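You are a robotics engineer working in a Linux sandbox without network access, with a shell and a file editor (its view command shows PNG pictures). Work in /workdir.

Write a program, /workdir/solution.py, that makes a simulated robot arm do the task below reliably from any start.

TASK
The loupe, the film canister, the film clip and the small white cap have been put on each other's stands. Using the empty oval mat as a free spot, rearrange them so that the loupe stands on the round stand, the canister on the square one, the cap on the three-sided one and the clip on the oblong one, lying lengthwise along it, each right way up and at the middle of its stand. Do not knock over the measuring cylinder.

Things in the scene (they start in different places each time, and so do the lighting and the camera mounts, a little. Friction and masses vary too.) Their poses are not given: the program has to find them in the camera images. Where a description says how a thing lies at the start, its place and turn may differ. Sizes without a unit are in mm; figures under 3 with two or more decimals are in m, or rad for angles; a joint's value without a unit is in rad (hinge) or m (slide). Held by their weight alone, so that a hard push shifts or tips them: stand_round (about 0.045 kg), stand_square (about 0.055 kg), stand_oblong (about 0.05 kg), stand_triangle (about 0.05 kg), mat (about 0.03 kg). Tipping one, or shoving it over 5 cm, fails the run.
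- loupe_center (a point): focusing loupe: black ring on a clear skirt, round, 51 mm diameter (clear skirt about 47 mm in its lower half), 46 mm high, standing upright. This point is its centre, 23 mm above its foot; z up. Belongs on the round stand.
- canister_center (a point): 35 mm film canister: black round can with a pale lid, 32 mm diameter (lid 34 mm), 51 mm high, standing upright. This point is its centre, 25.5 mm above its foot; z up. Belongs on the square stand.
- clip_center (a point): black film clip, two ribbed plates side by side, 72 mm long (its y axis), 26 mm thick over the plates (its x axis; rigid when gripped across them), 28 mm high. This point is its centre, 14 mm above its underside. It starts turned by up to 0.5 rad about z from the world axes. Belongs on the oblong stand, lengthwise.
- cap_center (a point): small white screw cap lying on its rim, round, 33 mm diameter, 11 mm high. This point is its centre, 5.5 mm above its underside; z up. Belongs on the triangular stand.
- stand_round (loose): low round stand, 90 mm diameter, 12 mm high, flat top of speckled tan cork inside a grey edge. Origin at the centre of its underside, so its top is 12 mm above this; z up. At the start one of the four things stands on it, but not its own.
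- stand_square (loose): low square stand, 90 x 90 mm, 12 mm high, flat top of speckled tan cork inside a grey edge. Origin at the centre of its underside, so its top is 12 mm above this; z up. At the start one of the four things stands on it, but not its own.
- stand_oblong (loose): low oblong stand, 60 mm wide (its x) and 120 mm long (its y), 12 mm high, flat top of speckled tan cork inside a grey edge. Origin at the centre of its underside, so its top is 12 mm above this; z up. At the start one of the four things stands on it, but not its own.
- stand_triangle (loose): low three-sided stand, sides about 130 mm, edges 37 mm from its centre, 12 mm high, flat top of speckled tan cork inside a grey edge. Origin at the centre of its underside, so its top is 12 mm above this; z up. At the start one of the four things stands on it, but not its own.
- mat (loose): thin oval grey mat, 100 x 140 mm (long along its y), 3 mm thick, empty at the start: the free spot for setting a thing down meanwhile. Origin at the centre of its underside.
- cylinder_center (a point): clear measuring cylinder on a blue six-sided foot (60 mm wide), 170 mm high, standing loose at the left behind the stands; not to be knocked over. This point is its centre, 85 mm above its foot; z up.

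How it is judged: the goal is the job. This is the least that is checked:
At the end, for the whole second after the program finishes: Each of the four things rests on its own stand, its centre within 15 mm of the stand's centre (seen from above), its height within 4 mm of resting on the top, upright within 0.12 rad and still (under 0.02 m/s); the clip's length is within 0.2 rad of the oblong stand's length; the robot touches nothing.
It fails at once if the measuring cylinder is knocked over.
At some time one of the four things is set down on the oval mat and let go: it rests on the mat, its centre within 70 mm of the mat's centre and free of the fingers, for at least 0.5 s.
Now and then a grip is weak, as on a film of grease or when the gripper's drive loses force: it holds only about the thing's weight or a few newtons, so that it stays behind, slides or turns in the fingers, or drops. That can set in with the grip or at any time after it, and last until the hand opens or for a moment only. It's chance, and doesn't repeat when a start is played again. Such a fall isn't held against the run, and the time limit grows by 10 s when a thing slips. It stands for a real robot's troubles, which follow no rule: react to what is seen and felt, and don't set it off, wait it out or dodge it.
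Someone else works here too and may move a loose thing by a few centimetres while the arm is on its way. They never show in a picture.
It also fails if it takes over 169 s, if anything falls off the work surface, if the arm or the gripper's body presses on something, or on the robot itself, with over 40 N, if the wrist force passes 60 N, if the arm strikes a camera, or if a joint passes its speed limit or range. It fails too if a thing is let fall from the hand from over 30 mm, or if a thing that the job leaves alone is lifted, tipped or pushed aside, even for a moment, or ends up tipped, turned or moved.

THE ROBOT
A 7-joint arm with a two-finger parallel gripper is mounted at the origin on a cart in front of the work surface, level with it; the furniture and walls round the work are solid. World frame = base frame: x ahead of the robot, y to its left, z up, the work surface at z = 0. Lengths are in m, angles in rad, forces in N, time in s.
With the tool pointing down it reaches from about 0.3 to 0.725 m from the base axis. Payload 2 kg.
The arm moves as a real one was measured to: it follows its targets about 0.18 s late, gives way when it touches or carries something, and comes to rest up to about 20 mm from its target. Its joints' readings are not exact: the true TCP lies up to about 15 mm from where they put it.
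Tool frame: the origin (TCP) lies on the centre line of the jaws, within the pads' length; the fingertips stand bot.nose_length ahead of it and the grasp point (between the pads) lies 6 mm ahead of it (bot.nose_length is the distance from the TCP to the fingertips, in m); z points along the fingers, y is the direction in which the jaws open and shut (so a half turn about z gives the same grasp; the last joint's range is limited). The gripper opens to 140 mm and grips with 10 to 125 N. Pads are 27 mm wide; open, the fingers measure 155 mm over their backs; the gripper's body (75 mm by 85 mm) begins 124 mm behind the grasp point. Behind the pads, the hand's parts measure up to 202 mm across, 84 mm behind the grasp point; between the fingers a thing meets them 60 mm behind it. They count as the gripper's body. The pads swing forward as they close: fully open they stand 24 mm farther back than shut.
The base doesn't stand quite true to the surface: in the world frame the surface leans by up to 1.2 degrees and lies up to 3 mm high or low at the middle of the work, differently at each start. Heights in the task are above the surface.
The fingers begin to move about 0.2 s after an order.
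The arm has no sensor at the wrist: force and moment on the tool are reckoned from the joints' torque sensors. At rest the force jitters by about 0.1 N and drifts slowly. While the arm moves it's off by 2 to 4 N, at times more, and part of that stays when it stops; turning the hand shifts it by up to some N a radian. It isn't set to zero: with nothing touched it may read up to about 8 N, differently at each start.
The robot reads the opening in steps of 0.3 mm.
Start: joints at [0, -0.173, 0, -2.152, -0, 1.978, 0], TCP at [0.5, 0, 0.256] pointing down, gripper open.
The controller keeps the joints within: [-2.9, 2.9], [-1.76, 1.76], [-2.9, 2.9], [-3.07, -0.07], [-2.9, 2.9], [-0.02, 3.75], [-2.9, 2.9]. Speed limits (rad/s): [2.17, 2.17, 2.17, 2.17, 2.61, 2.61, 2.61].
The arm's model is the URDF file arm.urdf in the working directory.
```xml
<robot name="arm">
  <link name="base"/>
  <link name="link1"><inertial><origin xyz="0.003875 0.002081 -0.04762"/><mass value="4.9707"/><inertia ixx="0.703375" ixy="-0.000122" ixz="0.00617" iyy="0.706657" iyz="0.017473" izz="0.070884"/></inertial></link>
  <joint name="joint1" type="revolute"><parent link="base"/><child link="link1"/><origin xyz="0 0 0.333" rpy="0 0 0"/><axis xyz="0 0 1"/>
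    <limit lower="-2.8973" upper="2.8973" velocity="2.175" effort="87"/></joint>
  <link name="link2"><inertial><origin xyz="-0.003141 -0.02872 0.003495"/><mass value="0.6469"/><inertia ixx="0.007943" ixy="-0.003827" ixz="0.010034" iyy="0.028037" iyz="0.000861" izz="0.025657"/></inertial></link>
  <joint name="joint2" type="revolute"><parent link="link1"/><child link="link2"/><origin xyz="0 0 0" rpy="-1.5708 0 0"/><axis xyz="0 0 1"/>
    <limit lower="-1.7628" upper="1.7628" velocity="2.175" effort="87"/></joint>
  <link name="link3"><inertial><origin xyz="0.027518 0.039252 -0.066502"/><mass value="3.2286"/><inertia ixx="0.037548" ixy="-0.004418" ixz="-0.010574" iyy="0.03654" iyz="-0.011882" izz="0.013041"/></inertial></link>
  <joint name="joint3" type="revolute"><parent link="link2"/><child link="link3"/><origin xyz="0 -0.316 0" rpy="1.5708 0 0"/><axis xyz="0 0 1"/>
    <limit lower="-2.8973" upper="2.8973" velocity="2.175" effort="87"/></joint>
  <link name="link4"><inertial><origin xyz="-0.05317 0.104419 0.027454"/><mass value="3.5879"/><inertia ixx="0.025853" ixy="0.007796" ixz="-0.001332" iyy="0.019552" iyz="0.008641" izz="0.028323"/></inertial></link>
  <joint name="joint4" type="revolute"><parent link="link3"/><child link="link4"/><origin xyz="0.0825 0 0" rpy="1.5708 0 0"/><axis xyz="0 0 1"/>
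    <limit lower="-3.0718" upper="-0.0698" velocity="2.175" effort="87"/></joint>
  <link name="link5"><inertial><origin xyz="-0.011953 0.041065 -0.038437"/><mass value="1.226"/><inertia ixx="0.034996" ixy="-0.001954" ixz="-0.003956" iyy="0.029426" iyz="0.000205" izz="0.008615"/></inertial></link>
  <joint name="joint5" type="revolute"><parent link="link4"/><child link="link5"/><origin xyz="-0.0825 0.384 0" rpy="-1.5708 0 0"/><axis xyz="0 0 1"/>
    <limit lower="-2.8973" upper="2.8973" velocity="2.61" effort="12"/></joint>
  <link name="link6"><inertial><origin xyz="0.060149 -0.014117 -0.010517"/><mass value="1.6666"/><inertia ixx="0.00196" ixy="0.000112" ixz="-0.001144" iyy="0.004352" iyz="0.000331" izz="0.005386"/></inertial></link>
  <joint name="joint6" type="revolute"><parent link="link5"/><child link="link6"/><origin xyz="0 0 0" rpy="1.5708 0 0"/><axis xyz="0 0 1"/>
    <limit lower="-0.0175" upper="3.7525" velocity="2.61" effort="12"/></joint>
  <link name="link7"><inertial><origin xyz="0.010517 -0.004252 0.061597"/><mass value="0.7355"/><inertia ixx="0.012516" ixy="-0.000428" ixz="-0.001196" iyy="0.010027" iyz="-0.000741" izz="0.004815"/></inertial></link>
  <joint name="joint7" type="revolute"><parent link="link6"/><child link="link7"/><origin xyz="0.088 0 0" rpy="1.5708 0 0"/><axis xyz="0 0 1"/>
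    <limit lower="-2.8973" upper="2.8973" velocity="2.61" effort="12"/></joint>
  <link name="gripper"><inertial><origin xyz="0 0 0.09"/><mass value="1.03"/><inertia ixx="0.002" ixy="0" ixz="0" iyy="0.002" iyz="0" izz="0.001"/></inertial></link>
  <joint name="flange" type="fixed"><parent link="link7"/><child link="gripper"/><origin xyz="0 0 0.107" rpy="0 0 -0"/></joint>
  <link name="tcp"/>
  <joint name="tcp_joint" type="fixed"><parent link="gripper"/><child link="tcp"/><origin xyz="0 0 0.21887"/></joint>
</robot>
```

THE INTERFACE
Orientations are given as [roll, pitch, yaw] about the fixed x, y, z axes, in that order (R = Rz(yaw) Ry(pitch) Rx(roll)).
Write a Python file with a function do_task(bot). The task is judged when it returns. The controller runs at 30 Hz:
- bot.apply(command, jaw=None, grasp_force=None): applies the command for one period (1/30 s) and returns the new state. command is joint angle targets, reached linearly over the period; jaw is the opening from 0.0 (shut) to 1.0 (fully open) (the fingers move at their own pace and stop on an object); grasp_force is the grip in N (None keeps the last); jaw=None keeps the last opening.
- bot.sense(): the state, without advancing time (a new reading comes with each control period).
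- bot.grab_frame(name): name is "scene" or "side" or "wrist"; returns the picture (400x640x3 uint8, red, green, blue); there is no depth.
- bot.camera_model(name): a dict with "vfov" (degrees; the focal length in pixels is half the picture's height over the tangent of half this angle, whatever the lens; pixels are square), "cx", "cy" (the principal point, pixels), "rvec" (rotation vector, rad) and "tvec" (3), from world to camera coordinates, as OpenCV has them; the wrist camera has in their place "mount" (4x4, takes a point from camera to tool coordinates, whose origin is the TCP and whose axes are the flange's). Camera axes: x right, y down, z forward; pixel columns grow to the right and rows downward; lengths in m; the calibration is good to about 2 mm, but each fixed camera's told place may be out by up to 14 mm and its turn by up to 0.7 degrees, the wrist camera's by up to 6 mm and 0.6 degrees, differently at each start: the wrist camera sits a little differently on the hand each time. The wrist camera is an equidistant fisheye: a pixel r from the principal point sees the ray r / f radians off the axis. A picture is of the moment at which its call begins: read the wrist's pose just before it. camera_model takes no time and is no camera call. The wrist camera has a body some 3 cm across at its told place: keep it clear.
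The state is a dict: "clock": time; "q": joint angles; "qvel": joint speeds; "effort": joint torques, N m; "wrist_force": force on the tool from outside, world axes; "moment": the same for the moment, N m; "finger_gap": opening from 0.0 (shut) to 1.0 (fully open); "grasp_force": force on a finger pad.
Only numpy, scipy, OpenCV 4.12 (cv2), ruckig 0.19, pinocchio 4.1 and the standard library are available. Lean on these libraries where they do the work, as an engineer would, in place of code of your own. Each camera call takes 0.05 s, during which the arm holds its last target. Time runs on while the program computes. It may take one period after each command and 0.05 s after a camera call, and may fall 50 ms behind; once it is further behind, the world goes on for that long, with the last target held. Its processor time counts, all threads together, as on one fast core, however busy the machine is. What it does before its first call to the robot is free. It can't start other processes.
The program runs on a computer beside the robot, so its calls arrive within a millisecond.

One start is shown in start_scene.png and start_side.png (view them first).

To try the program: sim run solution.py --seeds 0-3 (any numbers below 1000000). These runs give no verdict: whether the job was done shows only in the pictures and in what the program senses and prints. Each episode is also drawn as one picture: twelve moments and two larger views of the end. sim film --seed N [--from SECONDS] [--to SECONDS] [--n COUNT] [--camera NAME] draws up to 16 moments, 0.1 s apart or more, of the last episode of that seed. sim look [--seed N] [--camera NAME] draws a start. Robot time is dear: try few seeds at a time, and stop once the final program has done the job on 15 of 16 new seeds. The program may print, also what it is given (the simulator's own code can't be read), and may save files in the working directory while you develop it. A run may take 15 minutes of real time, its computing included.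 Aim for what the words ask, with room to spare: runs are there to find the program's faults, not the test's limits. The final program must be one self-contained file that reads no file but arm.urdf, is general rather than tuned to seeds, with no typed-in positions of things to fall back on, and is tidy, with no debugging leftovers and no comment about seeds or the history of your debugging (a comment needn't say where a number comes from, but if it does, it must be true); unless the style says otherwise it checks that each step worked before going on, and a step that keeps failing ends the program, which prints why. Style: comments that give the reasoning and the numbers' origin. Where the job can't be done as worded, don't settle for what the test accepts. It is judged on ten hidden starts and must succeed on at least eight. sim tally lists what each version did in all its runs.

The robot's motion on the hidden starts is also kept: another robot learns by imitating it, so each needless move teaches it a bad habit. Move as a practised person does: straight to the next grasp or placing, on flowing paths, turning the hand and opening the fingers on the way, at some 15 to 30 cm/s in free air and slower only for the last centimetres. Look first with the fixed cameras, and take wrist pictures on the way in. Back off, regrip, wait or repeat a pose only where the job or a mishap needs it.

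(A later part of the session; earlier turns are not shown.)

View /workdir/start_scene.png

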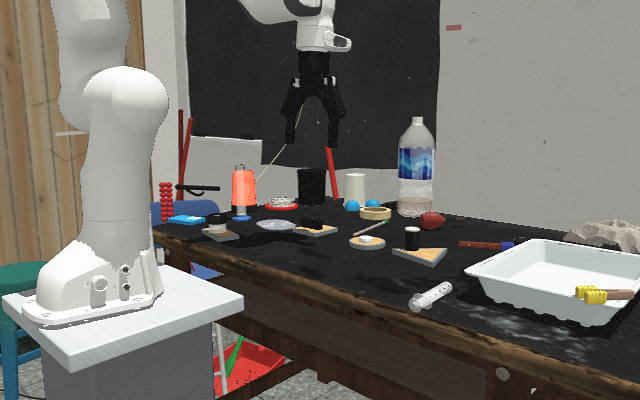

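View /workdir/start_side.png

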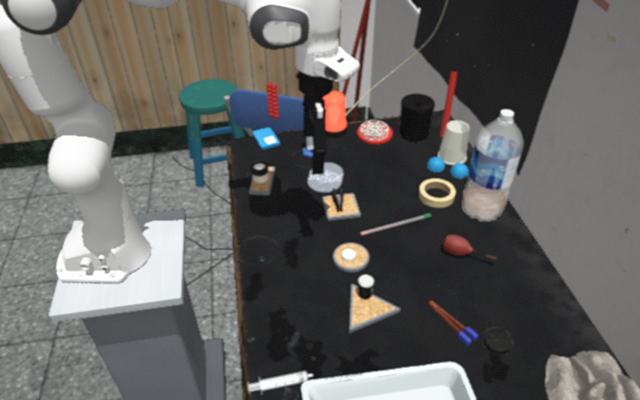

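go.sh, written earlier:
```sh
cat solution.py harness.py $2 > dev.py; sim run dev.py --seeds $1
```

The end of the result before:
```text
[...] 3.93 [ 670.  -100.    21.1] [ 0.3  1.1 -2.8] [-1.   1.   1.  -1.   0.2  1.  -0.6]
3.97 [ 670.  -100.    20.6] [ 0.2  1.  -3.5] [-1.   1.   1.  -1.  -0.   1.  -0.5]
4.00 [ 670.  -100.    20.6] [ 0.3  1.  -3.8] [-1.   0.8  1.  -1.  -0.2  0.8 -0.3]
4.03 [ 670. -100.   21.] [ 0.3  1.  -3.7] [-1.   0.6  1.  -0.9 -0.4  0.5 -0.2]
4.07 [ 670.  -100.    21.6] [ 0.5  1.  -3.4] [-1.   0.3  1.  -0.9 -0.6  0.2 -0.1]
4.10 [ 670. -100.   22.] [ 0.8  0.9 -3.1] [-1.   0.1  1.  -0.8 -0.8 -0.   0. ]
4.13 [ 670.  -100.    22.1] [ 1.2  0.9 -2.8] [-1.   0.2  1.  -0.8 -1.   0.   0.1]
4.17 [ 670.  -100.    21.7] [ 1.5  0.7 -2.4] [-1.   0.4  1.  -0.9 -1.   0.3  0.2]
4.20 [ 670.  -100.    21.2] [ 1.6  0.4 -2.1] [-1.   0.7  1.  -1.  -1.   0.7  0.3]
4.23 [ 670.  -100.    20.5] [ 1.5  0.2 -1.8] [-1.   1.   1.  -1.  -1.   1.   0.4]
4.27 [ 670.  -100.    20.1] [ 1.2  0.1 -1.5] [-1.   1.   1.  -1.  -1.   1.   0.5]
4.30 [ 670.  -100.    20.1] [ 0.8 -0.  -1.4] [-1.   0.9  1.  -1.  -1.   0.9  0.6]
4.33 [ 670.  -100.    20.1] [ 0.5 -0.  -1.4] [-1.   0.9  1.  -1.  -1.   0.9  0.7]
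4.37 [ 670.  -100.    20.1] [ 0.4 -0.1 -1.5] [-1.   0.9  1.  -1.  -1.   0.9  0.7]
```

```bash
cd /workdir; python3 - <<'E'
from ed import *
with Ed() as e:
    e.span('''    def step(self, pose, dt''','''        now = self.bot.sense()''','''    def step(self, pose, after, dt=PERIOD, lead=0.0):
        """One control period. The pose lies `dt` along the move from the last one, and `lead`
        ahead of its time; `after` is the pose expected a period later."""
        q, _ = self.solve(pose, self.wanted)
        self.easing += 0.2 * (np.vstack([self.calibration, self.easing[:-1]]) - self.easing)
        before = (q - self.wanted) / dt
        coming = (self.solve(after, q)[0] - q) / PERIOD
        speed, acceleration = (before + coming) / 2, (coming - before) * 2 / (dt + PERIOD)
        self.pose, self.wanted = pose, q

''')
    e.r("through two low-pass","through three low-pass")
    e.r("        self.calibration, self.easing, self.eased = np.zeros((3, len(CALIBRATION_SPREAD)))\n","""        self.calibration = np.zeros(len(CALIBRATION_SPREAD))
        self.easing = np.zeros((3, len(CALIBRATION_SPREAD)))
        self.eased = self.easing[-1]
""")
    e.r("self.easing += 0.2 *","self.easing += 0.3 *")
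    e.r('self.wanted, self.speed = self.state["q"].copy(), np.zeros(7)','self.wanted = self.state["q"].copy()')
    e.r("        self.last_dt = PERIOD\n","")
    e.r("self.wanted, self.speed = self.solve(pose, self.wanted)[0], np.zeros(7)","self.wanted, _ = self.solve(pose, self.wanted)")
    e.r("self.step(pose)","self.step(pose, pose)")
    e.r("self.arm.step(self.arm.pose)","self.tick(lambda dt: [self.arm.pose] * 2)")
    e.r("self.arm.step(advance(dt), dt, lead)","self.arm.step(*advance(dt), dt, lead)")
    e.span("class Glide:","\n\n# -----",'''class Glide:
    """A move made of jerk-limited strands: progress along a path, a height, a slow creep below
    that height, and the goal's x, y and yaw. Each runs on its own, so that rising, crossing,
    descending and the corrections from pictures blend into one motion."""

    def __init__(self, path, goal):
        self.path = path
        # Turns are counted as lengths, so that they stay under 1.3 rad/s (pitch: 0.7 rad/s).
        self.length = max(np.hypot(distance(path.start, goal), 3 * np.linalg.norm(path.bow)),
                          *(abs(goal - path.start)[3:] * [0.22, 0.4]), 1e-3)
        self.planner, self.trajectory = ruckig.Ruckig(6), ruckig.Trajectory(6)
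        self.input = ruckig.InputParameter(6)
        self.input.synchronization = ruckig.Synchronization.No
        self.input.current_position = [0.0, path.start[2], 0.0, *goal[[0, 1, 3]]]
        self.input.max_velocity = [0.27, 0.2, 0.035, 0.1, 0.1, 0.6]
        self.input.max_acceleration = [0.6, 0.5, 0.2, 0.35, 0.35, 3.0]
        self.input.max_jerk = [2.5, 2.5, 1.5, 2.0, 2.0, 20.0]
        self.share, self.speed, self.climb, self.time_left = 0.0, 0.0, 0.0, np.inf

    def advance(self, goal, crossing, height, creep, dt):
        """Go on by dt; returns the pose then and the one a period later."""
        self.input.target_position = [self.length * crossing, height, creep, *goal[[0, 1, 3]]]
        self.planner.calculate(self.input, self.trajectory)
        position, velocity, self.input.current_acceleration = self.trajectory.at_time(dt)
        self.input.current_position, self.input.current_velocity = position, velocity
        self.share, self.speed = position[0] / self.length, velocity[0]
        self.climb = velocity[1] - velocity[2]
        if crossing:
            self.time_left = self.trajectory.independent_min_durations[0] - dt
        poses = []
        for along, z, crept, x, y, yaw in position, self.trajectory.at_time(dt + PERIOD)[0]:
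            poses.append(self.path.at(along / self.length, np.array([x, y, z, yaw, goal[4]])))
            poses[-1][2] = z - crept
        return poses

    def brake(self, goal, dt):
        self.input.control_interface = ruckig.ControlInterface.Velocity
        return self.advance(goal, False, 0.0, 0.0, dt)
''')
    e.span("            if not descending:\n","            if arm.state[\"clock\"] > deadline",'''            landing = descending and not moved and off < 0.008 + 2 * max(0, pose[2] - floor)
            target = goal[2] + CREEP if landing else floor if descending else cruise
            creeping = landing and height < CREEP + 0.008
            feeling = landing and height < CREEP  # no pictures then: they would delay the stop
            self.tick(partial(glide.advance, goal, crossing, target, creeping * (CREEP + beyond)),
                      None if feeling else watch)

            left = arm.hand().translation[2] - goal[2]
            if descending and glide.climb < 1e-3 and pose[2] < floor + 0.01:
                if arm.push > (2.5 if left < 0.006 else 5):
                    arm.yield_to_contact()
                    return left
                # The arm gets half a second at most to catch up with the end of the move.
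                waited += feeling and height + beyond < 0.001
                if waited > 15 or waited and left + beyond < 0.002:
                    return left
''')
    e.r("        crossing = descending = False\n","        beyond = 0.012 if self.grip else 0.0\n        crossing = descending = False\n")
    e.r("HEADROOM = 0.015  # kept over whatever is passed\n","HEADROOM = 0.015  # kept over whatever is passed\nCREEP = 0.012     # the slow end of a descent\n")
E
sed -i 's/j.arm.step(j.arm.pose)/j.arm.step(j.arm.pose,j.arm.pose)/' fake.py; OMP_NUM_THREADS=1 timeout 200 python3 fake.py
```

```text
(0, 0, 300, 0)
    [ 0.2  0.3  1.5  0.2  0.3  0.4  0.4  6.2  5.9  4.7 22.1]
    [ 0.9  1.1  0.5  0.6  0.9  1.4  1.4  5.6  6.8  4.6 22.1]
    [ 0.7  0.8  1.9  0.8  0.9  1.4  1.4  6.9  6.8  5.4 22.5]
(0.3, 2, 300, 3)
    [ 0.4  0.3  1.8  0.6  0.6  0.5  0.5  5.6  5.4  3.9 22.1]
    [ 0.5  1.2  1.8  2.   2.3  0.7  0.7  5.3  5.4  3.9 22.1]
    [ 0.4  0.6  1.9  0.5  0.7  0.2  0.2  5.7  7.2  5.6 22.1]
(0.3, 1, 300, 3)
    [ 0.4  0.3  1.7  0.6  0.5  0.5  0.5  5.5  5.3  4.2 22.1]
    [ 1.   0.8  1.5  1.4  0.8  1.   1.   5.   5.7  3.8 22.1]
    [ 0.7  0.7  1.9  0.8  0.6  0.3  0.3  6.   7.   5.4 22.2]
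(0, 1, 300, 3)
    [ 0.7  0.4  1.4  0.7  0.4  0.5  0.5  5.8  5.4  4.5 22.1]
    [ 0.5  0.9  1.4  1.6  1.1  1.   1.   4.8  6.1  3.7 22.1]
    [ 0.7  0.8  1.9  0.6  0.5  0.4  0.4  5.8  6.4  5.7 22.1]
(0.3, 1, 600, 3)
    [ 0.4  0.3  1.6  0.5  0.2  0.5  0.5  5.6  5.2  4.  22.1]
    [ 0.9  1.   1.7  1.1  1.1  0.9  0.9  5.2  5.4  3.8 22.1]
    [ 0.8  0.7  1.9  0.8  0.6  0.4  0.4  6.   6.7  5.  22.2]
(0.3, 1, 600, 1)
    [ 0.4  0.3  1.6  0.5  0.2  0.4  0.4  5.6  5.1  4.  22.1]
    [ 0.6  0.7  1.3  0.9  1.1  1.   1.   5.4  5.3  3.8 22.1]
    [ 0.8  0.6  1.9  0.8  0.6  0.4  0.4  6.   6.7  4.9 22.2]
(0.6, 1, 600, 1)
    [ 0.2  0.4  1.7  0.5  0.3  0.6  0.6  5.5  5.1  4.  22.1]
    [ 0.5  0.8  1.3  0.8  1.   1.1  1.1  5.2  5.1  4.  22.1]
    [ 0.5  0.5  1.8  0.7  0.6  0.2  0.1  6.1  6.7  5.1 22.3]
(0.3, 1, 1500, 1)
    [ 0.4  0.4  1.6  0.5  0.2  0.4  0.4  5.5  5.2  4.  22.1]
    [ 0.3  1.1  1.2  1.7  0.5  0.9  0.9  5.3  5.3  3.9 22.1]
    [ 0.8  0.6  1.9  0.8  0.6  0.5  0.5  5.9  6.6  4.8 22.2]
(0.3, 1, 150, 3)
    [ 0.5  0.5  1.9  0.6  0.8  0.6  0.6  5.6  5.6  5.5 22.1]
    [ 0.6  0.8  1.6  0.6  0.8  1.   1.   4.9  6.   4.2 22.1]
    [ 0.6  0.8  1.8  0.7  0.7  0.3  0.3  6.1  7.5  6.3 22.2]
```

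```bash
cd /workdir; python3 - <<'E'
from ed import *
with Ed() as e:
    e.r("    KP, KI, KF, KE, KV = 0.3, 2.0, 300, 3.0, 0.0\n","")
    e.r("self.KF * dt * (speed + self.KE * error)","600 * dt * (speed + error)")
    e.r("self.KI * dt * error","dt * error")
    e.r("        command = q + np.linalg.solve(spring, torque) + self.trim + self.KP * error","        # The feedback is weak because, with this dead time, more of it makes the arm swing.\n        command = q + np.linalg.solve(spring, torque) + self.trim + 0.3 * error")
    # outer knuckles hide the picture too
    e.r('''                       prism(rect(0.019, 0.03) + [0, 0.035], -0.155)])''','''                       prism(rect(0.019, 0.035) + [0, 0.04], -0.155)])''')
    e.r("fitted < max(0.25, 0.6 * seen)","fitted < max(0.3, 0.6 * seen)")
E
sh go.sh 0-2
```

```text
seed 0: stopped at 41.75 s: the force at the wrist passed 60 N (41.75 s, 0.42 s of it while the program computed)
  peaks (forces smoothed over 0.04 s; joint_speed as a share of its limit): {'wrist_N': 60.11, 'joint_speed': 0.6}
seed 1: stopped at 7.90 s: the force at the wrist passed 60 N (7.9 s, 0.42 s of it while the program computed)
  peaks (forces smoothed over 0.04 s; joint_speed as a share of its limit): {'wrist_N': 60.35, 'joint_speed': 0.36}
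  printed:
    1.77 !! the fingers met something above the canister
seed 2: stopped at 36.58 s: the force at the wrist passed 60 N (36.58 s, 0.49 s of it while the program computed)
  peaks (forces smoothed over 0.04 s; joint_speed as a share of its limit): {'wrist_N': 60.06, 'joint_speed': 0.56}
seed 0 drawn, picture: /workdir/pics/film_13_0.png
seed 1 drawn, picture: /workdir/pics/film_13_1.png
seed 2 drawn, picture: /workdir/pics/film_13_2.png
3 run
```

```bash
cd /workdir; ls -lt data | head -5
```

View /workdir/pics/film_13_0.png

```text
total 83620
-rw-r--r-- 1 agent agent      456 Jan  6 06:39 arm.npy
-rw-r--r-- 1 agent agent 53661218 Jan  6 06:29 run_10922.pkl
-rw-r--r-- 1 agent agent 13511808 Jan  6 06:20 p2.pkl
-rw-r--r-- 1 agent agent  2305373 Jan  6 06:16 start_-0.50779.pkl
```

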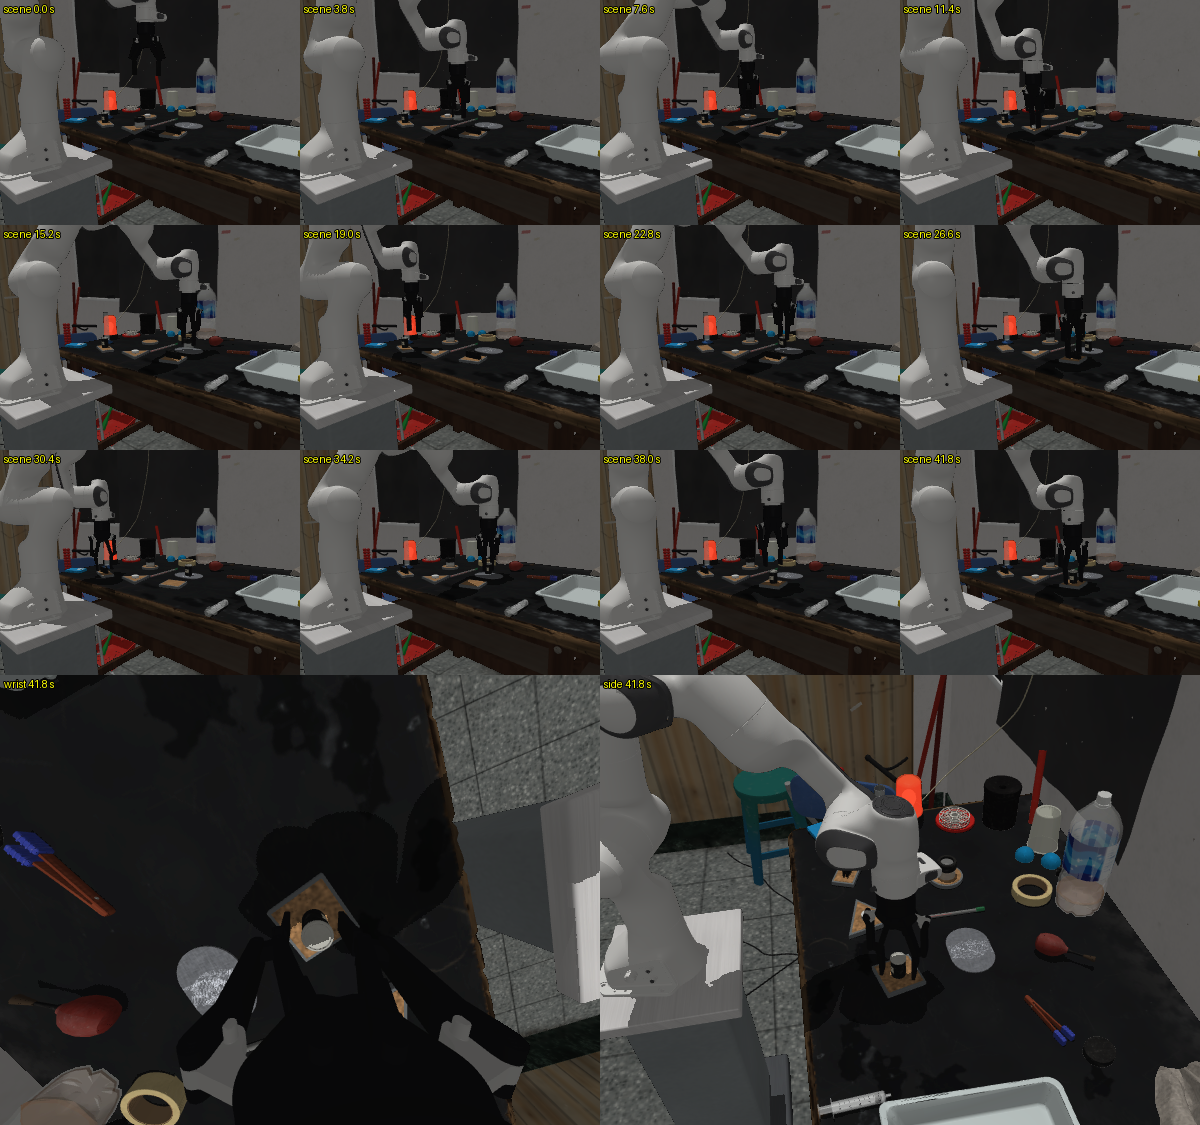

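```bash
cd /workdir; sed -i 's/goal, clear, goal\[2\], 0.22)/goal, clear, goal[2], 0.0)/' solution.py
python3 - <<'E'
s=open('harness.py').read()
s=s.replace("st=s.b.apply(c,j,f);","flush(); st=s.b.apply(c,j,f);")
s=s.replace("def hook(","""DONE={'t':0,'f':0,'e':0}
def flush(all=False):
    for k in DONE:
        while DONE[k]<len(LOG[k])-(k=='f' and not all): pickle.dump((k,LOG[k][DONE[k]]),G['fh']); DONE[k]+=1
    G['fh'].flush()
def hook(""")
s=s[:s.index("        k='%05d'")]+"        flush(True)\n"
s=s.replace("    G['bot']=bot\n","""    G['bot']=bot; k='%05d'%(abs(bot.camera_model('side')['tvec'][0])*1e7%1e5); _print('key',k); G['fh']=open(f'data/run_{k}.pkl','wb')\n""")
open('harness.py','w').write(s)
s=open('an.py').read()
s=s.replace("def load(k):return pickle.load(open(f'data/run_{k}.pkl','rb'))","""def load(k):
    L={'t':[],'f':[],'e':[]};f=open(f'data/run_{k}.pkl','rb')
    try:
        while 1:a,b=pickle.load(f);L[a].append(b)
    except Exception:return L""")
open('an.py','w').write(s)
E
df -h . | tail -1; sh go.sh 1-2
```

```text
/dev/vda        252G  2.1G   80G   3% /
seed 1: ran (13.33 s, 0.67 s of it while the program computed)
  peaks (forces smoothed over 0.04 s; joint_speed as a share of its limit): {'wrist_N': 15.47, 'joint_speed': 0.44}
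  printed:
    key 40504
    2.02 !! the fingers met something above the canister
    10.87 !! the clip is not where it was
    12.03 !! gave up: the clip is nowhere to be seen
    12.03 !! END loupe 302.3 clip 249.0 cap 456.7 canister 167.0 yaw -0.40 dict_values([0, 3, 2, 0])
seed 2: stopped at 21.31 s: the program stopped with an error, or used up its computing time (21.31 s, 0.78 s of it while the program computed)
  peaks (forces smoothed over 0.04 s; joint_speed as a share of its limit): {'wrist_N': 10.04, 'joint_speed': 0.56}
  printed:
    Traceback (most recent call last):
      File "/workdir/dev.py", line 1272, in do_task
        flush(True)
        ~~~~~^^^^^^
      File "/workdir/dev.py", line 1244, in flush
        while DONE[k]<len(LOG[k])-(k=='f' and not all): pickle.dump((k,LOG[k][DONE[k]]),G['fh']); DONE[k]+=1
                                                        ~~~~~~~~~~~^^^^^^^^^^^^^^^^^^^^^^^^^^^^^
    OSError: [Errno 27] File too large
    key 93839
    21.31 !! Traceback (most recent call last):
      File "/workdir/dev.py", line 1266, in do_task
        try: _do(Spy(bot))
             ~~~^^^^^^^^^^
      File "/workdir/dev.py", line 1223, in do_task
        Job(bot, model).run()
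        ~~~~~~~~~~~~~~~~~~~^^
      File "/workdir/dev.py", line 900, in run
        elif self.pick(name):
             ~~~~~~~~~^^^^^^
      File "/workdir/dev.py", line 1249, in w
        r=o(self,*a,**k); after(self,r,*a); return r
      File "/workdir/dev.py", line 1138, in pick
        short = self.travel(aims, self.watch(None, name), leave, first.top + 0.01, missing)
      File "/workdir/dev.py", line 1249, in w
        r=o(self,*a,**k); after(self,r,*a); return r
      File "/workdir/dev.py", line 1066, in travel
        self.tick(partial(glide.advance, goal, crossing, target, creeping * (CREEP + beyond)),
        ~~~~~~~~~^^^^^^^^^^^^^^^^^^^^^^^^^^^^^^^^^^^^^^^^^^^^^^^^^^^^^^^^^^^^^^^^^^^^^^^^^^^^^
                  None if feeling else watch)
                  ^^^^^^^^^^^^^^^^^^^^^^^^^^^
      File "/workdir/dev.py", line 988, in tick
        self.arm.step(*advance(dt), dt, lead)
        ~~~~~~~~~~~~~^^^^^^^^^^^^^^^^^^^^^^^^
      File "/workdir/dev.py", line 570, in step
        self.state = self.bot.apply(self.command, min(self.opening / JAW_SPAN, 1.0), GRIP_FORCE)
                     ~~~~~~~~~~~~~~^^^^^^^^^^^^^^^^^^^^^^^^^^^^^^^^^^^^^^^^^^^^^^^^^^^^^^^^^^^^^
      File "/workdir/dev.py", line 1239, in apply
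        flush(); st=s.b.apply(c,j,f); a=G.get('arm')
        ~~~~~^^
      File "/workdir/dev.py", line 1244, in flush
        while DONE[k]<len(LOG[k])-(k=='f' and not all): pickle.dump((k,LOG[k][DONE[k]]),G['fh']); DONE[k]+=1
                                                        ~~~~~~~~~~~^^^^^^^^^^^^^^^^^^^^^^^^^^^^^
    OSError: [Errno 27] File too large
    
    21.31 !! END loupe 112.4 clip 417.6 canister 1.5 cap 1.0 yaw 0.35 dict_values([1, 1, 1, 1])
    Exception ignored in: <_io.BufferedWriter name='data/run_93839.pkl'>
    OSError: [Errno 27] File too large
seed 1 drawn, picture: /workdir/pics/film_15_1.png
seed 2 drawn, picture: /workdir/pics/film_15_2.png
2 run
```

```bash
cd /workdir; python3 an.py 40504 s;  python3 an.py 93839 s; python3 an.py 40504 t 1.4 2.2; python3 an.py 40504 e 9 13 | grep -E "clip|round"| cut -c1-100; python3 an.py 40504 p 0.1 14; python3 an.py 93839 g
sed -i "s/im=v.image,open=v.open/jpg=cv2.imencode('.jpg',v.image,[cv2.IMWRITE_JPEG_QUALITY,96,cv2.IMWRITE_JPEG_SAMPLING_FACTOR,0x111111])[1],open=np.packbits(v.open)/" harness.py
sed -i "s/    except Exception:return L/    except Exception:pass\n    for f in L['f']:\n        if 'jpg' in f:f['im']=cv2.imdecode(f['jpg'],1);f['open']=np.unpackbits(f['open']).reshape(400,640)*255\n    return L/" an.py
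```

View /workdir/pics/w.png

View /workdir/pics/g.png

```text
2.02 >travel 34.47 [620.2 177.2  65.    0.    0. ] err [ 1.5  5.7 -1.9] push 3.93
2.02 !! the fingers met something above the canister
2.02 >pick canister False
4.45 >travel 1.44 [621.2 178.6  28.3   0.    0. ] err [-0.9 -0.1  1.2] push -0.87
4.85 >pick canister True [ 0.8 -0.  -9.6] 32.52 29.31
8.00 >travel -2.42 [ 622.3 -220.2   16.5    0.     0. ] err [0.3 0.3 0.1] push 4.33
8.27 >place mat
10.87 >travel None [559.6 -49.8  31.3  81.1   0. ] err [-0.3  0.1  1. ] push -0.38
10.87 !! the clip is not where it was
10.87 >pick clip False
12.03 !! gave up: the clip is nowhere to be seen
12.03 !! END loupe 302.3 clip 249.0 cap 456.7 canister 167.0 yaw -0.40 dict_values([0, 3, 2, 0])
3.49 >travel 1.01 [602.   13.1  19.2 -86.5   0. ] err [-0.7  0.1  0.8] push 0.01
3.92 >pick clip True [-0.3 -0.  -7.1] 20.22 29.51
6.78 >travel -4.47 [382.8 229.    5.4 -86.5  -0. ] err [ 0.5 -0.   0.2] push 3.47
7.04 >place mat
10.69 >travel 1.44 [ 677.8 -129.5   28.4  -86.5   -0. ] err [-0.7 -0.5  1. ] push 0.10
11.09 >pick canister True [-0.4 -0.  -9.6] 32.52 29.32
13.34 >travel -2.96 [597.8  26.6  24.9 -86.5   0. ] err [0.2 0.1 0.1] push 6.28
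13.61 >place square
16.16 >travel 1.39 [ 442.5 -130.4   14.8  -86.5    0. ] err [0.2 0.8 1.1] push 0.02
16.59 >pick cap True [-0.3  0.  -1.7] 29.30 29.28
19.21 >travel 1.60 [ 694.6 -156.4   17.4  -86.5    0. ] err [-0.4 -0.2  0.1] push 1.01
19.48 >place triangle
1.42 [546.7  67.3 156.5   0. ] [ -7.8 -13.4  13.2] F-0.4 j63 g63.0 0.0
1.45 [551.9  74.6 149.9   0. ] [ -8.1 -13.9  13.2] F-0.9 j63 g63.0 0.0
1.48 [557.1  81.9 143.2   0. ] [ -8.2 -14.3  13.4] F0.2 j63 g63.0 0.0
1.52 [562.2  89.2 136.5   0. ] [ -8.  -14.7  13.6] F-0.3 j63 g63.0 0.0
1.55 [571.2 102.1 124.9   0. ] [-11.7 -20.6  18.9] F-0.6 j63 g63.0 0.0
1.63 [580.2 114.9 113.2   0. ] [ -6.6 -13.3  13.6] F-0.4 j63 g63.0 0.0
1.67 [585.3 122.  106.5   0. ] [ -6.3 -13.   13.6] F-1.6 j63 g63.0 0.0
1.70 [590.2 129.   99.9   0. ] [ -6.6 -12.6  13.6] F-1.2 j63 g63.0 0.0
1.73 [594.9 135.9  93.3   0. ] [ -6.6 -12.3  13.5] F-0.6 j63 g63.0 0.0
1.77 [599.5 142.6  86.9   0. ] [ -6.5 -11.9  13.3] F-1.6 j63 g63.0 0.0
1.80 [606.9 153.7  76.5   0. ] [ -9.3 -16.2  17.2] F-1.8 j63 g63.0 0.0
1.88 [613.1 163.6  67.4   0. ] [-5.4 -4.7  8.7] F-1.1 j63 g63.0 0.0
1.92 [615.9 168.6  63.    0. ] [-4.8 -3.5  7.6] F-1.2 j63 g63.0 0.0
1.95 [618.3 173.1  59.1   0. ] [-4.3 -2.5  6.4] F-1.2 j63 g63.0 0.0
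1.98 [620.2 177.2  55.8   0. ] [-2.7 -0.5  6.7] F20.5 j63 g63.0 12.9
2.02 [620.2 177.2  65.    0. ] [ 1.5  5.7 -1.9] F2.8 j63 g63.0 0.7
2.05 [620.2 177.2  65.1   0. ] [ 4.  10.3 -2.3] F1.3 j63 g63.0 0.1
2.13 [620.2 177.2  65.7   0. ] [ 5.4 12.  -4.4] F-2.4 j63 g63.0 0.2
2.17 [620.2 177.2  66.4   0. ] [ 5.1 11.8 -5.2] F-1.8 j63 g63.0 0.3
2.20 [620.2 177.2  67.6   0. ] [ 5.3 11.  -6. ] F-1.9 j63 g63.0 0.3
9.10   sup round True [553.8 -45.7   4.1  -5. ] [ -1.    4.4  -0.4  12.5  26.8 -24.7  11.1  -4.8  -6
9.10   loc clip 0.01 False [559.3 -49.4  12. ] -9.33 q 0.64 s 1.00 1295.27
9.35   sup round True [553.7 -45.7   4.1  -5.1] [ -1.1   4.   -0.4  12.1  26.7 -24.9  11.1  -4.7  -6
9.35   loc clip 0.01 False [559.2 -50.4  12. ] -9.34 q 0.58 s 1.00 1146.30
9.35   loc clip 0.06 False [559.3 -50.2  12. ] -9.36 q 0.51 s 1.00 1017.56
9.35   loc clip 0.01 False [559.3 -50.5  12. ] -9.26 q 0.59 s 1.00 1145.43
9.60   sup round True [553.6 -45.6   4.1  -5.1] [ -1.1   3.6  -0.4  11.1  26.6 -24.5  11.3  -4.9  -6
9.60   loc clip 0.01 False [559.2 -50.1  12. ] -8.96 q 0.56 s 0.64 693.65
9.60   loc clip 0.06 False [559.3 -50.   12. ] -9.89 q 0.45 s 0.62 558.76
9.60   loc clip 0.01 False [559.5 -50.6  12. ] -8.73 q 0.56 s 0.63 680.49
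9.85   sup round True [553.7 -45.7   4.1  -5.1] [ -1.1   3.4  -0.4  11.2  26.5 -24.7  11.4  -4.8  -6
9.85   loc clip 0.01 False [561.4 -44.4  12. ] -9.84 q 0.03 s 0.01 0.82
10.10   sup round True [553.8 -46.    4.   -5.1] [ -0.9   3.7  -0.4  11.9  25.1 -25.   11.9  -4.8  -
10.10   loc clip 0.01 False [559.5 -49.9  12. ] -8.96 q 0.52 s 0.89 876.78
10.10   loc clip 0.06 False [559.5 -49.9  12. ] -8.81 q 0.39 s 0.88 687.40
10.10   loc clip 0.01 False [559.5 -49.8  12. ] -8.93 q 0.52 s 0.89 879.16
10.35   sup round True [553.8 -46.    4.   -5.1] [ -0.8   3.7  -0.4  11.9  25.2 -24.9  11.8  -4.8  -
10.35   loc clip 0.01 False [559.3 -49.6  12. ] -8.88 q 0.34 s 1.00 652.00
10.35   loc clip 0.06 False [559.5 -48.9  12. ] -8.64 q 0.29 s 1.00 579.72
10.35   loc clip 0.01 False [559.5 -49.4  12. ] -8.85 q 0.35 s 1.00 660.47
10.60   sup round True [553.8 -46.    4.   -5.2] [ -0.9   3.7  -0.4  11.8  25.3 -24.8  11.8  -4.7  -
10.60   loc clip 0.01 False [559.2 -49.4  12. ] -9.06 q 0.34 s 1.00 655.25
10.60   loc clip 0.06 False [559.4 -48.4  12. ] -8.97 q 0.30 s 1.00 597.57
10.60   loc clip 0.01 False [559.3 -49.7  12. ] -8.88 q 0.35 s 1.00 671.87
10.87 !! the clip is not where it was
10.87 >pick clip False
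10.95   sup round True [553.8 -45.9   4.   -5.2] [ -0.9   4.1  -0.5  11.   25.7 -24.1  11.4  -4.5  -
10.95   loc clip 0.01 False [559.2 -49.4  12. ] -8.90 q 0.39 s 1.00 764.44
10.95   loc clip 0.06 False [559.4 -49.1  12. ] -8.89 q 0.33 s 1.00 657.12
10.95   loc clip 0.01 False [559.3 -49.4  12. ] -8.88 q 0.39 s 1.00 766.23
11.20   sup round True [553.8 -45.9   4.   -5.2] [ -1.    4.   -0.5  10.8  25.8 -24.1  11.3  -4.4  -
11.20   loc clip 0.01 False [559.3 -49.7  12. ] -8.94 q 0.39 s 1.00 763.24
11.20   loc clip 0.06 False [559.5 -50.1  12. ] -8.81 q 0.33 s 1.00 673.08
11.20   loc clip 0.01 False [559.1 -49.6  12. ] -9.03 q 0.39 s 1.00 756.80
11.45   sup round True [554.1 -45.5   4.1  -5.2] [ -1.1   4.9   0.1  12.8  26.7 -25.   10.7  -4.5  -
11.45   loc clip 0.01 False [559.5 -49.   12. ] -8.83 q 0.35 s 1.00 680.62
11.45   loc clip 0.06 False [559.7 -48.5  12. ] -8.88 q 0.29 s 1.00 589.54
11.45   loc clip 0.01 False [559.6 -49.   12. ] -8.91 q 0.34 s 1.00 663.86
11.70   sup round True [554.  -45.4   4.   -5.2] [ -1.1   5.3   0.1  12.   27.  -23.3  10.4  -4.4  -
11.70   loc clip 0.01 False [559.3 -48.6  12. ] -9.03 q 0.23 s 1.00 431.09
11.70   loc clip 0.06 False [559.8 -47.1  12. ] -9.04 q 0.18 s 1.00 357.22
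11.70   loc clip 0.01 False [559.3 -48.2  12. ] -8.93 q 0.22 s 1.00 417.35
11.95   sup round True [553.9 -45.3   4.   -5.2] [ -1.    5.5   0.2  11.6  27.1 -22.4  10.2  -4.3  -
11.95   loc clip 0.01 False [559.3 -48.8  12. ] -8.78 q 0.17 s 1.00 320.46
11.95   loc clip 0.06 False [559.7 -46.8  12. ] -9.58 q 0.10 s 1.00 197.40
11.95   loc clip 0.01 False [559.3 -48.4  12. ] -8.83 q 0.16 s 1.00 309.51
12.03   loc clip 0.12 False [565.6   0.9   0. ] 172.81 q 0.15 s 1.00 182.74
12.03   loc clip 0.01 False [564.2   3.9   0. ] 175.40 q 0.11 s 1.00 141.25
12.03   loc clip 0.12 True [550.3  31.7   0. ] -41.92 q 0.39 s 0.90 155.95
12.03   loc clip 0.01 True [547.5  33.1   0. ] -44.92 q 0.32 s 0.87 123.69
12.03 !! gave up: the clip is nowhere to be seen
12.03 !! END loupe 302.3 clip 249.0 cap 456.7 canister 167.0 yaw -0.40 dict_values([0, 3, 2, 0])
```

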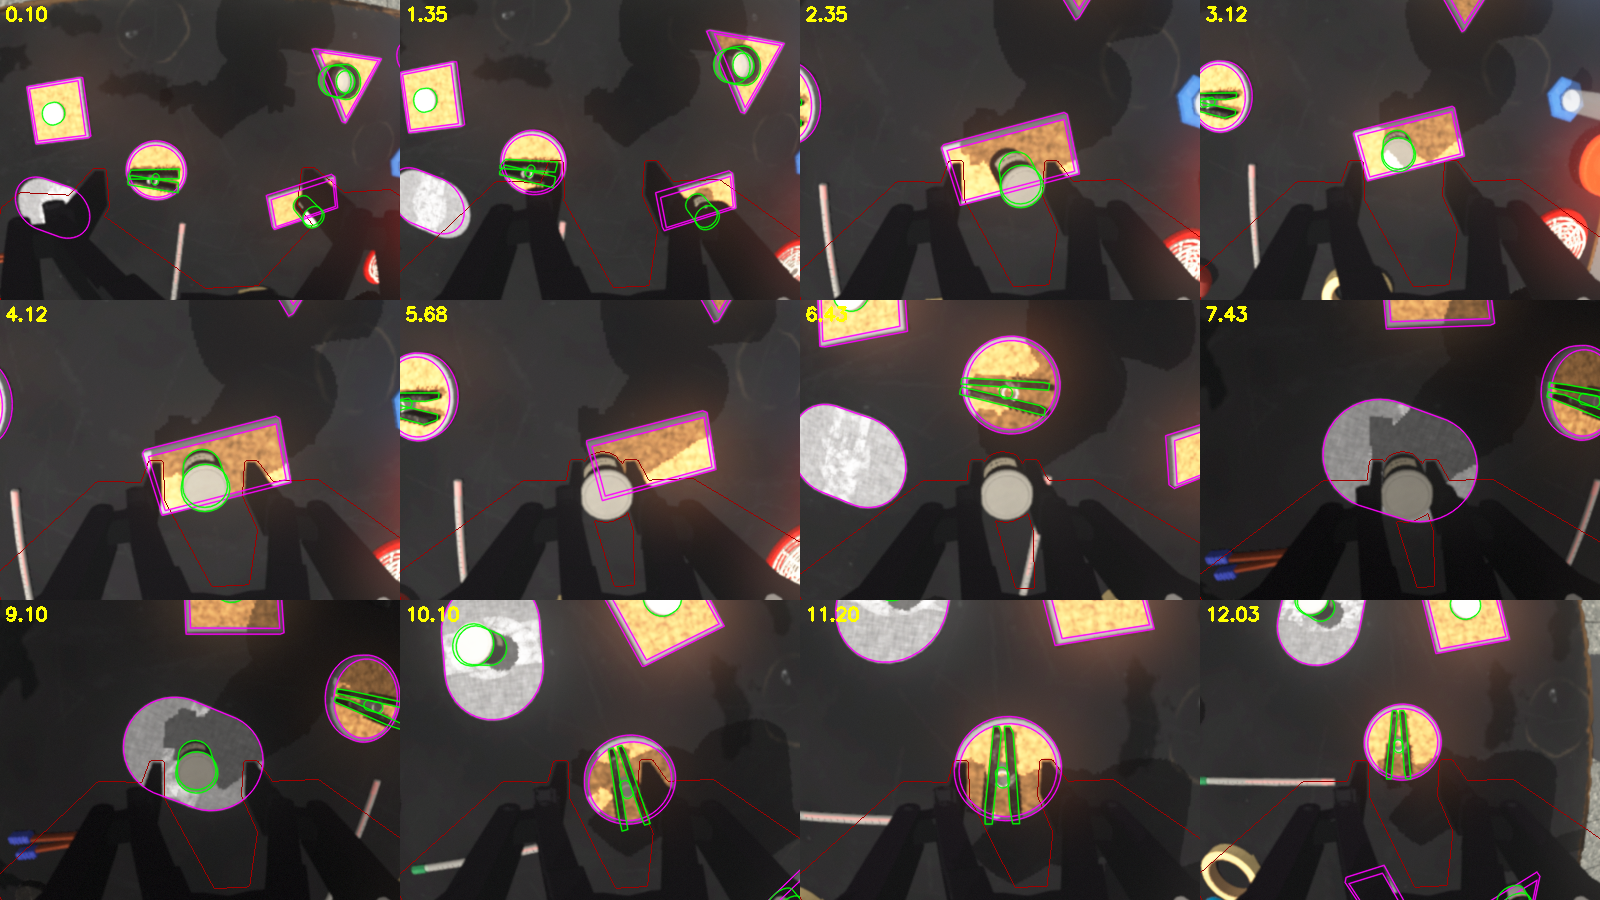

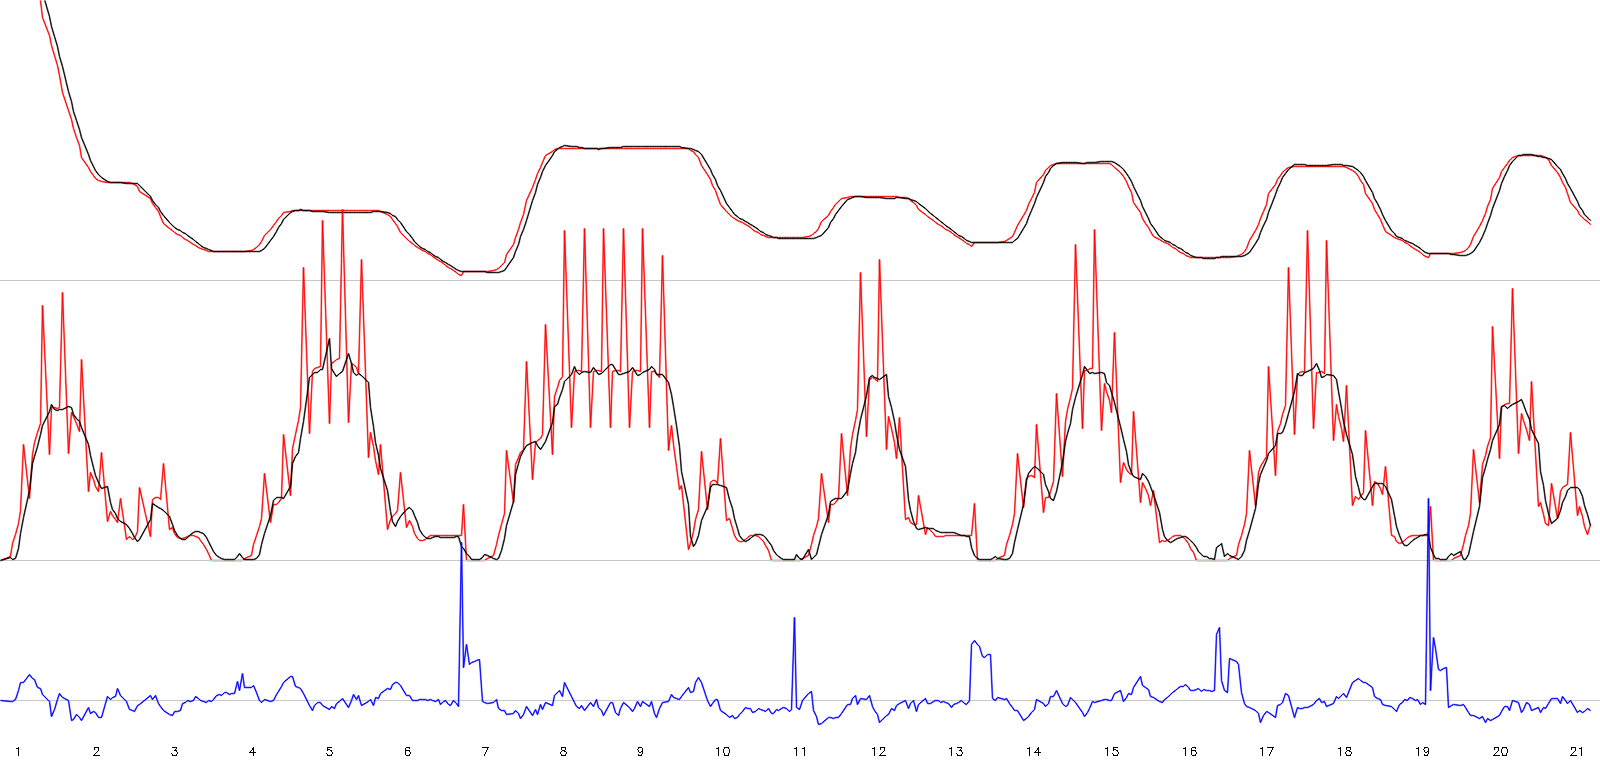

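```bash
cd /workdir; cat > v3.py <<'E'
from an import *
L=load('40504');o=[]
for t in (7.43,9.1,10.6,11.95):
    f=min(L['f'],key=lambda f:abs(f['t']-t));im=f['im'];c=im[150:310,250:410]
    k=colours(np.float32(c))[...,[2,1,3]]*255
    o.append(cv2.resize(np.vstack([c,np.uint8(k.clip(0,255))]),None,fx=2.5,fy=2.5))
    if t>11:print(im[190,300:345].T)
cv2.imwrite('pics/w.png',np.hstack(o)[...,::-1])
for k in('40504','93839'):
  for f in load(k)['f'][::5]:
    g=f['im'][...,1];print('%.1f'%f['t'],np.percentile(g[f['open']>0],[10,30,50,60,70]),f['im'][385,330],end='; ')
E
python3 v3.py
```

View /workdir/pics/w.png

```text
[[235 252 254 255 255 254 253 253 254 254 253 253 253 252 250 250 252 253 253 239 179 121 112 109 103 131 162 191 235 253 249 201 120  95  98 102 124 161 200 244 255 255 255 255 255]
 [208 221 230 234 230 223 217 218 222 221 219 218 217 210 202 203 211 219 218 180 129  97  95  93  80  94 114 134 174 215 198 142  87  75  79  81  91 114 141 187 231 237 234 233 233]
 [179 159 147 147 142 135 131 131 134 133 132 132 132 127 123 123 128 133 131 111  86  79  84  82  67  65  73  84 106 129 121  89  65  65  69  67  67  75  88 113 142 150 147 145 145]]
0.1 [ 35.  42. 115. 122. 126.] [226 231 225]; 1.6 [43. 54. 58. 62. 74.] [27 24 28]; 2.9 [48. 54. 57. 61. 81.] [26 24 28]; 3.9 [44. 53. 56. 58. 66.] [26 24 26]; 5.7 [44. 53. 56. 59. 65.] [25 24 26]; 6.9 [22. 30. 33. 35. 44.] [14 13 14]; 8.8 [22. 29. 32. 35. 45.] [14 13 14]; 10.1 [41. 45. 53. 62. 90.] [21 19 21]; 11.4 [ 42.  46.  55.  64. 107.] [20 20 22]; 0.1 [ 41.  55. 131. 138. 145.] [46 47 46]; 1.7 [28. 43. 46. 48. 85.] [16 17 19]; 3.0 [46. 49. 51. 53. 78.] [28 28 32]; 5.0 [37. 40. 43. 62. 97.] [21 22 24]; 7.1 [ 35.  39.  61. 111. 128.] [20 19 21]; 8.4 [ 33.  36.  41.  81. 119.] [19 18 22]; 9.6 [ 46.  49.  51.  55. 107.] [27 27 31]; 11.7 [45.  48.  50.  51.  72.2] [28 28 31]; 13.7 [47. 51. 52. 53. 58.] [29 29 32]; 14.9 [34. 37. 39. 47. 85.] [18 19 21]; 16.9 [ 31.  34.  38.  57. 112.] [10 10 11]; 18.2 [ 46.  49.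  51.  54. 105.] [29 29 31]; 20.1 [45. 49. 51. 53. 76.] [27 27 31];
```

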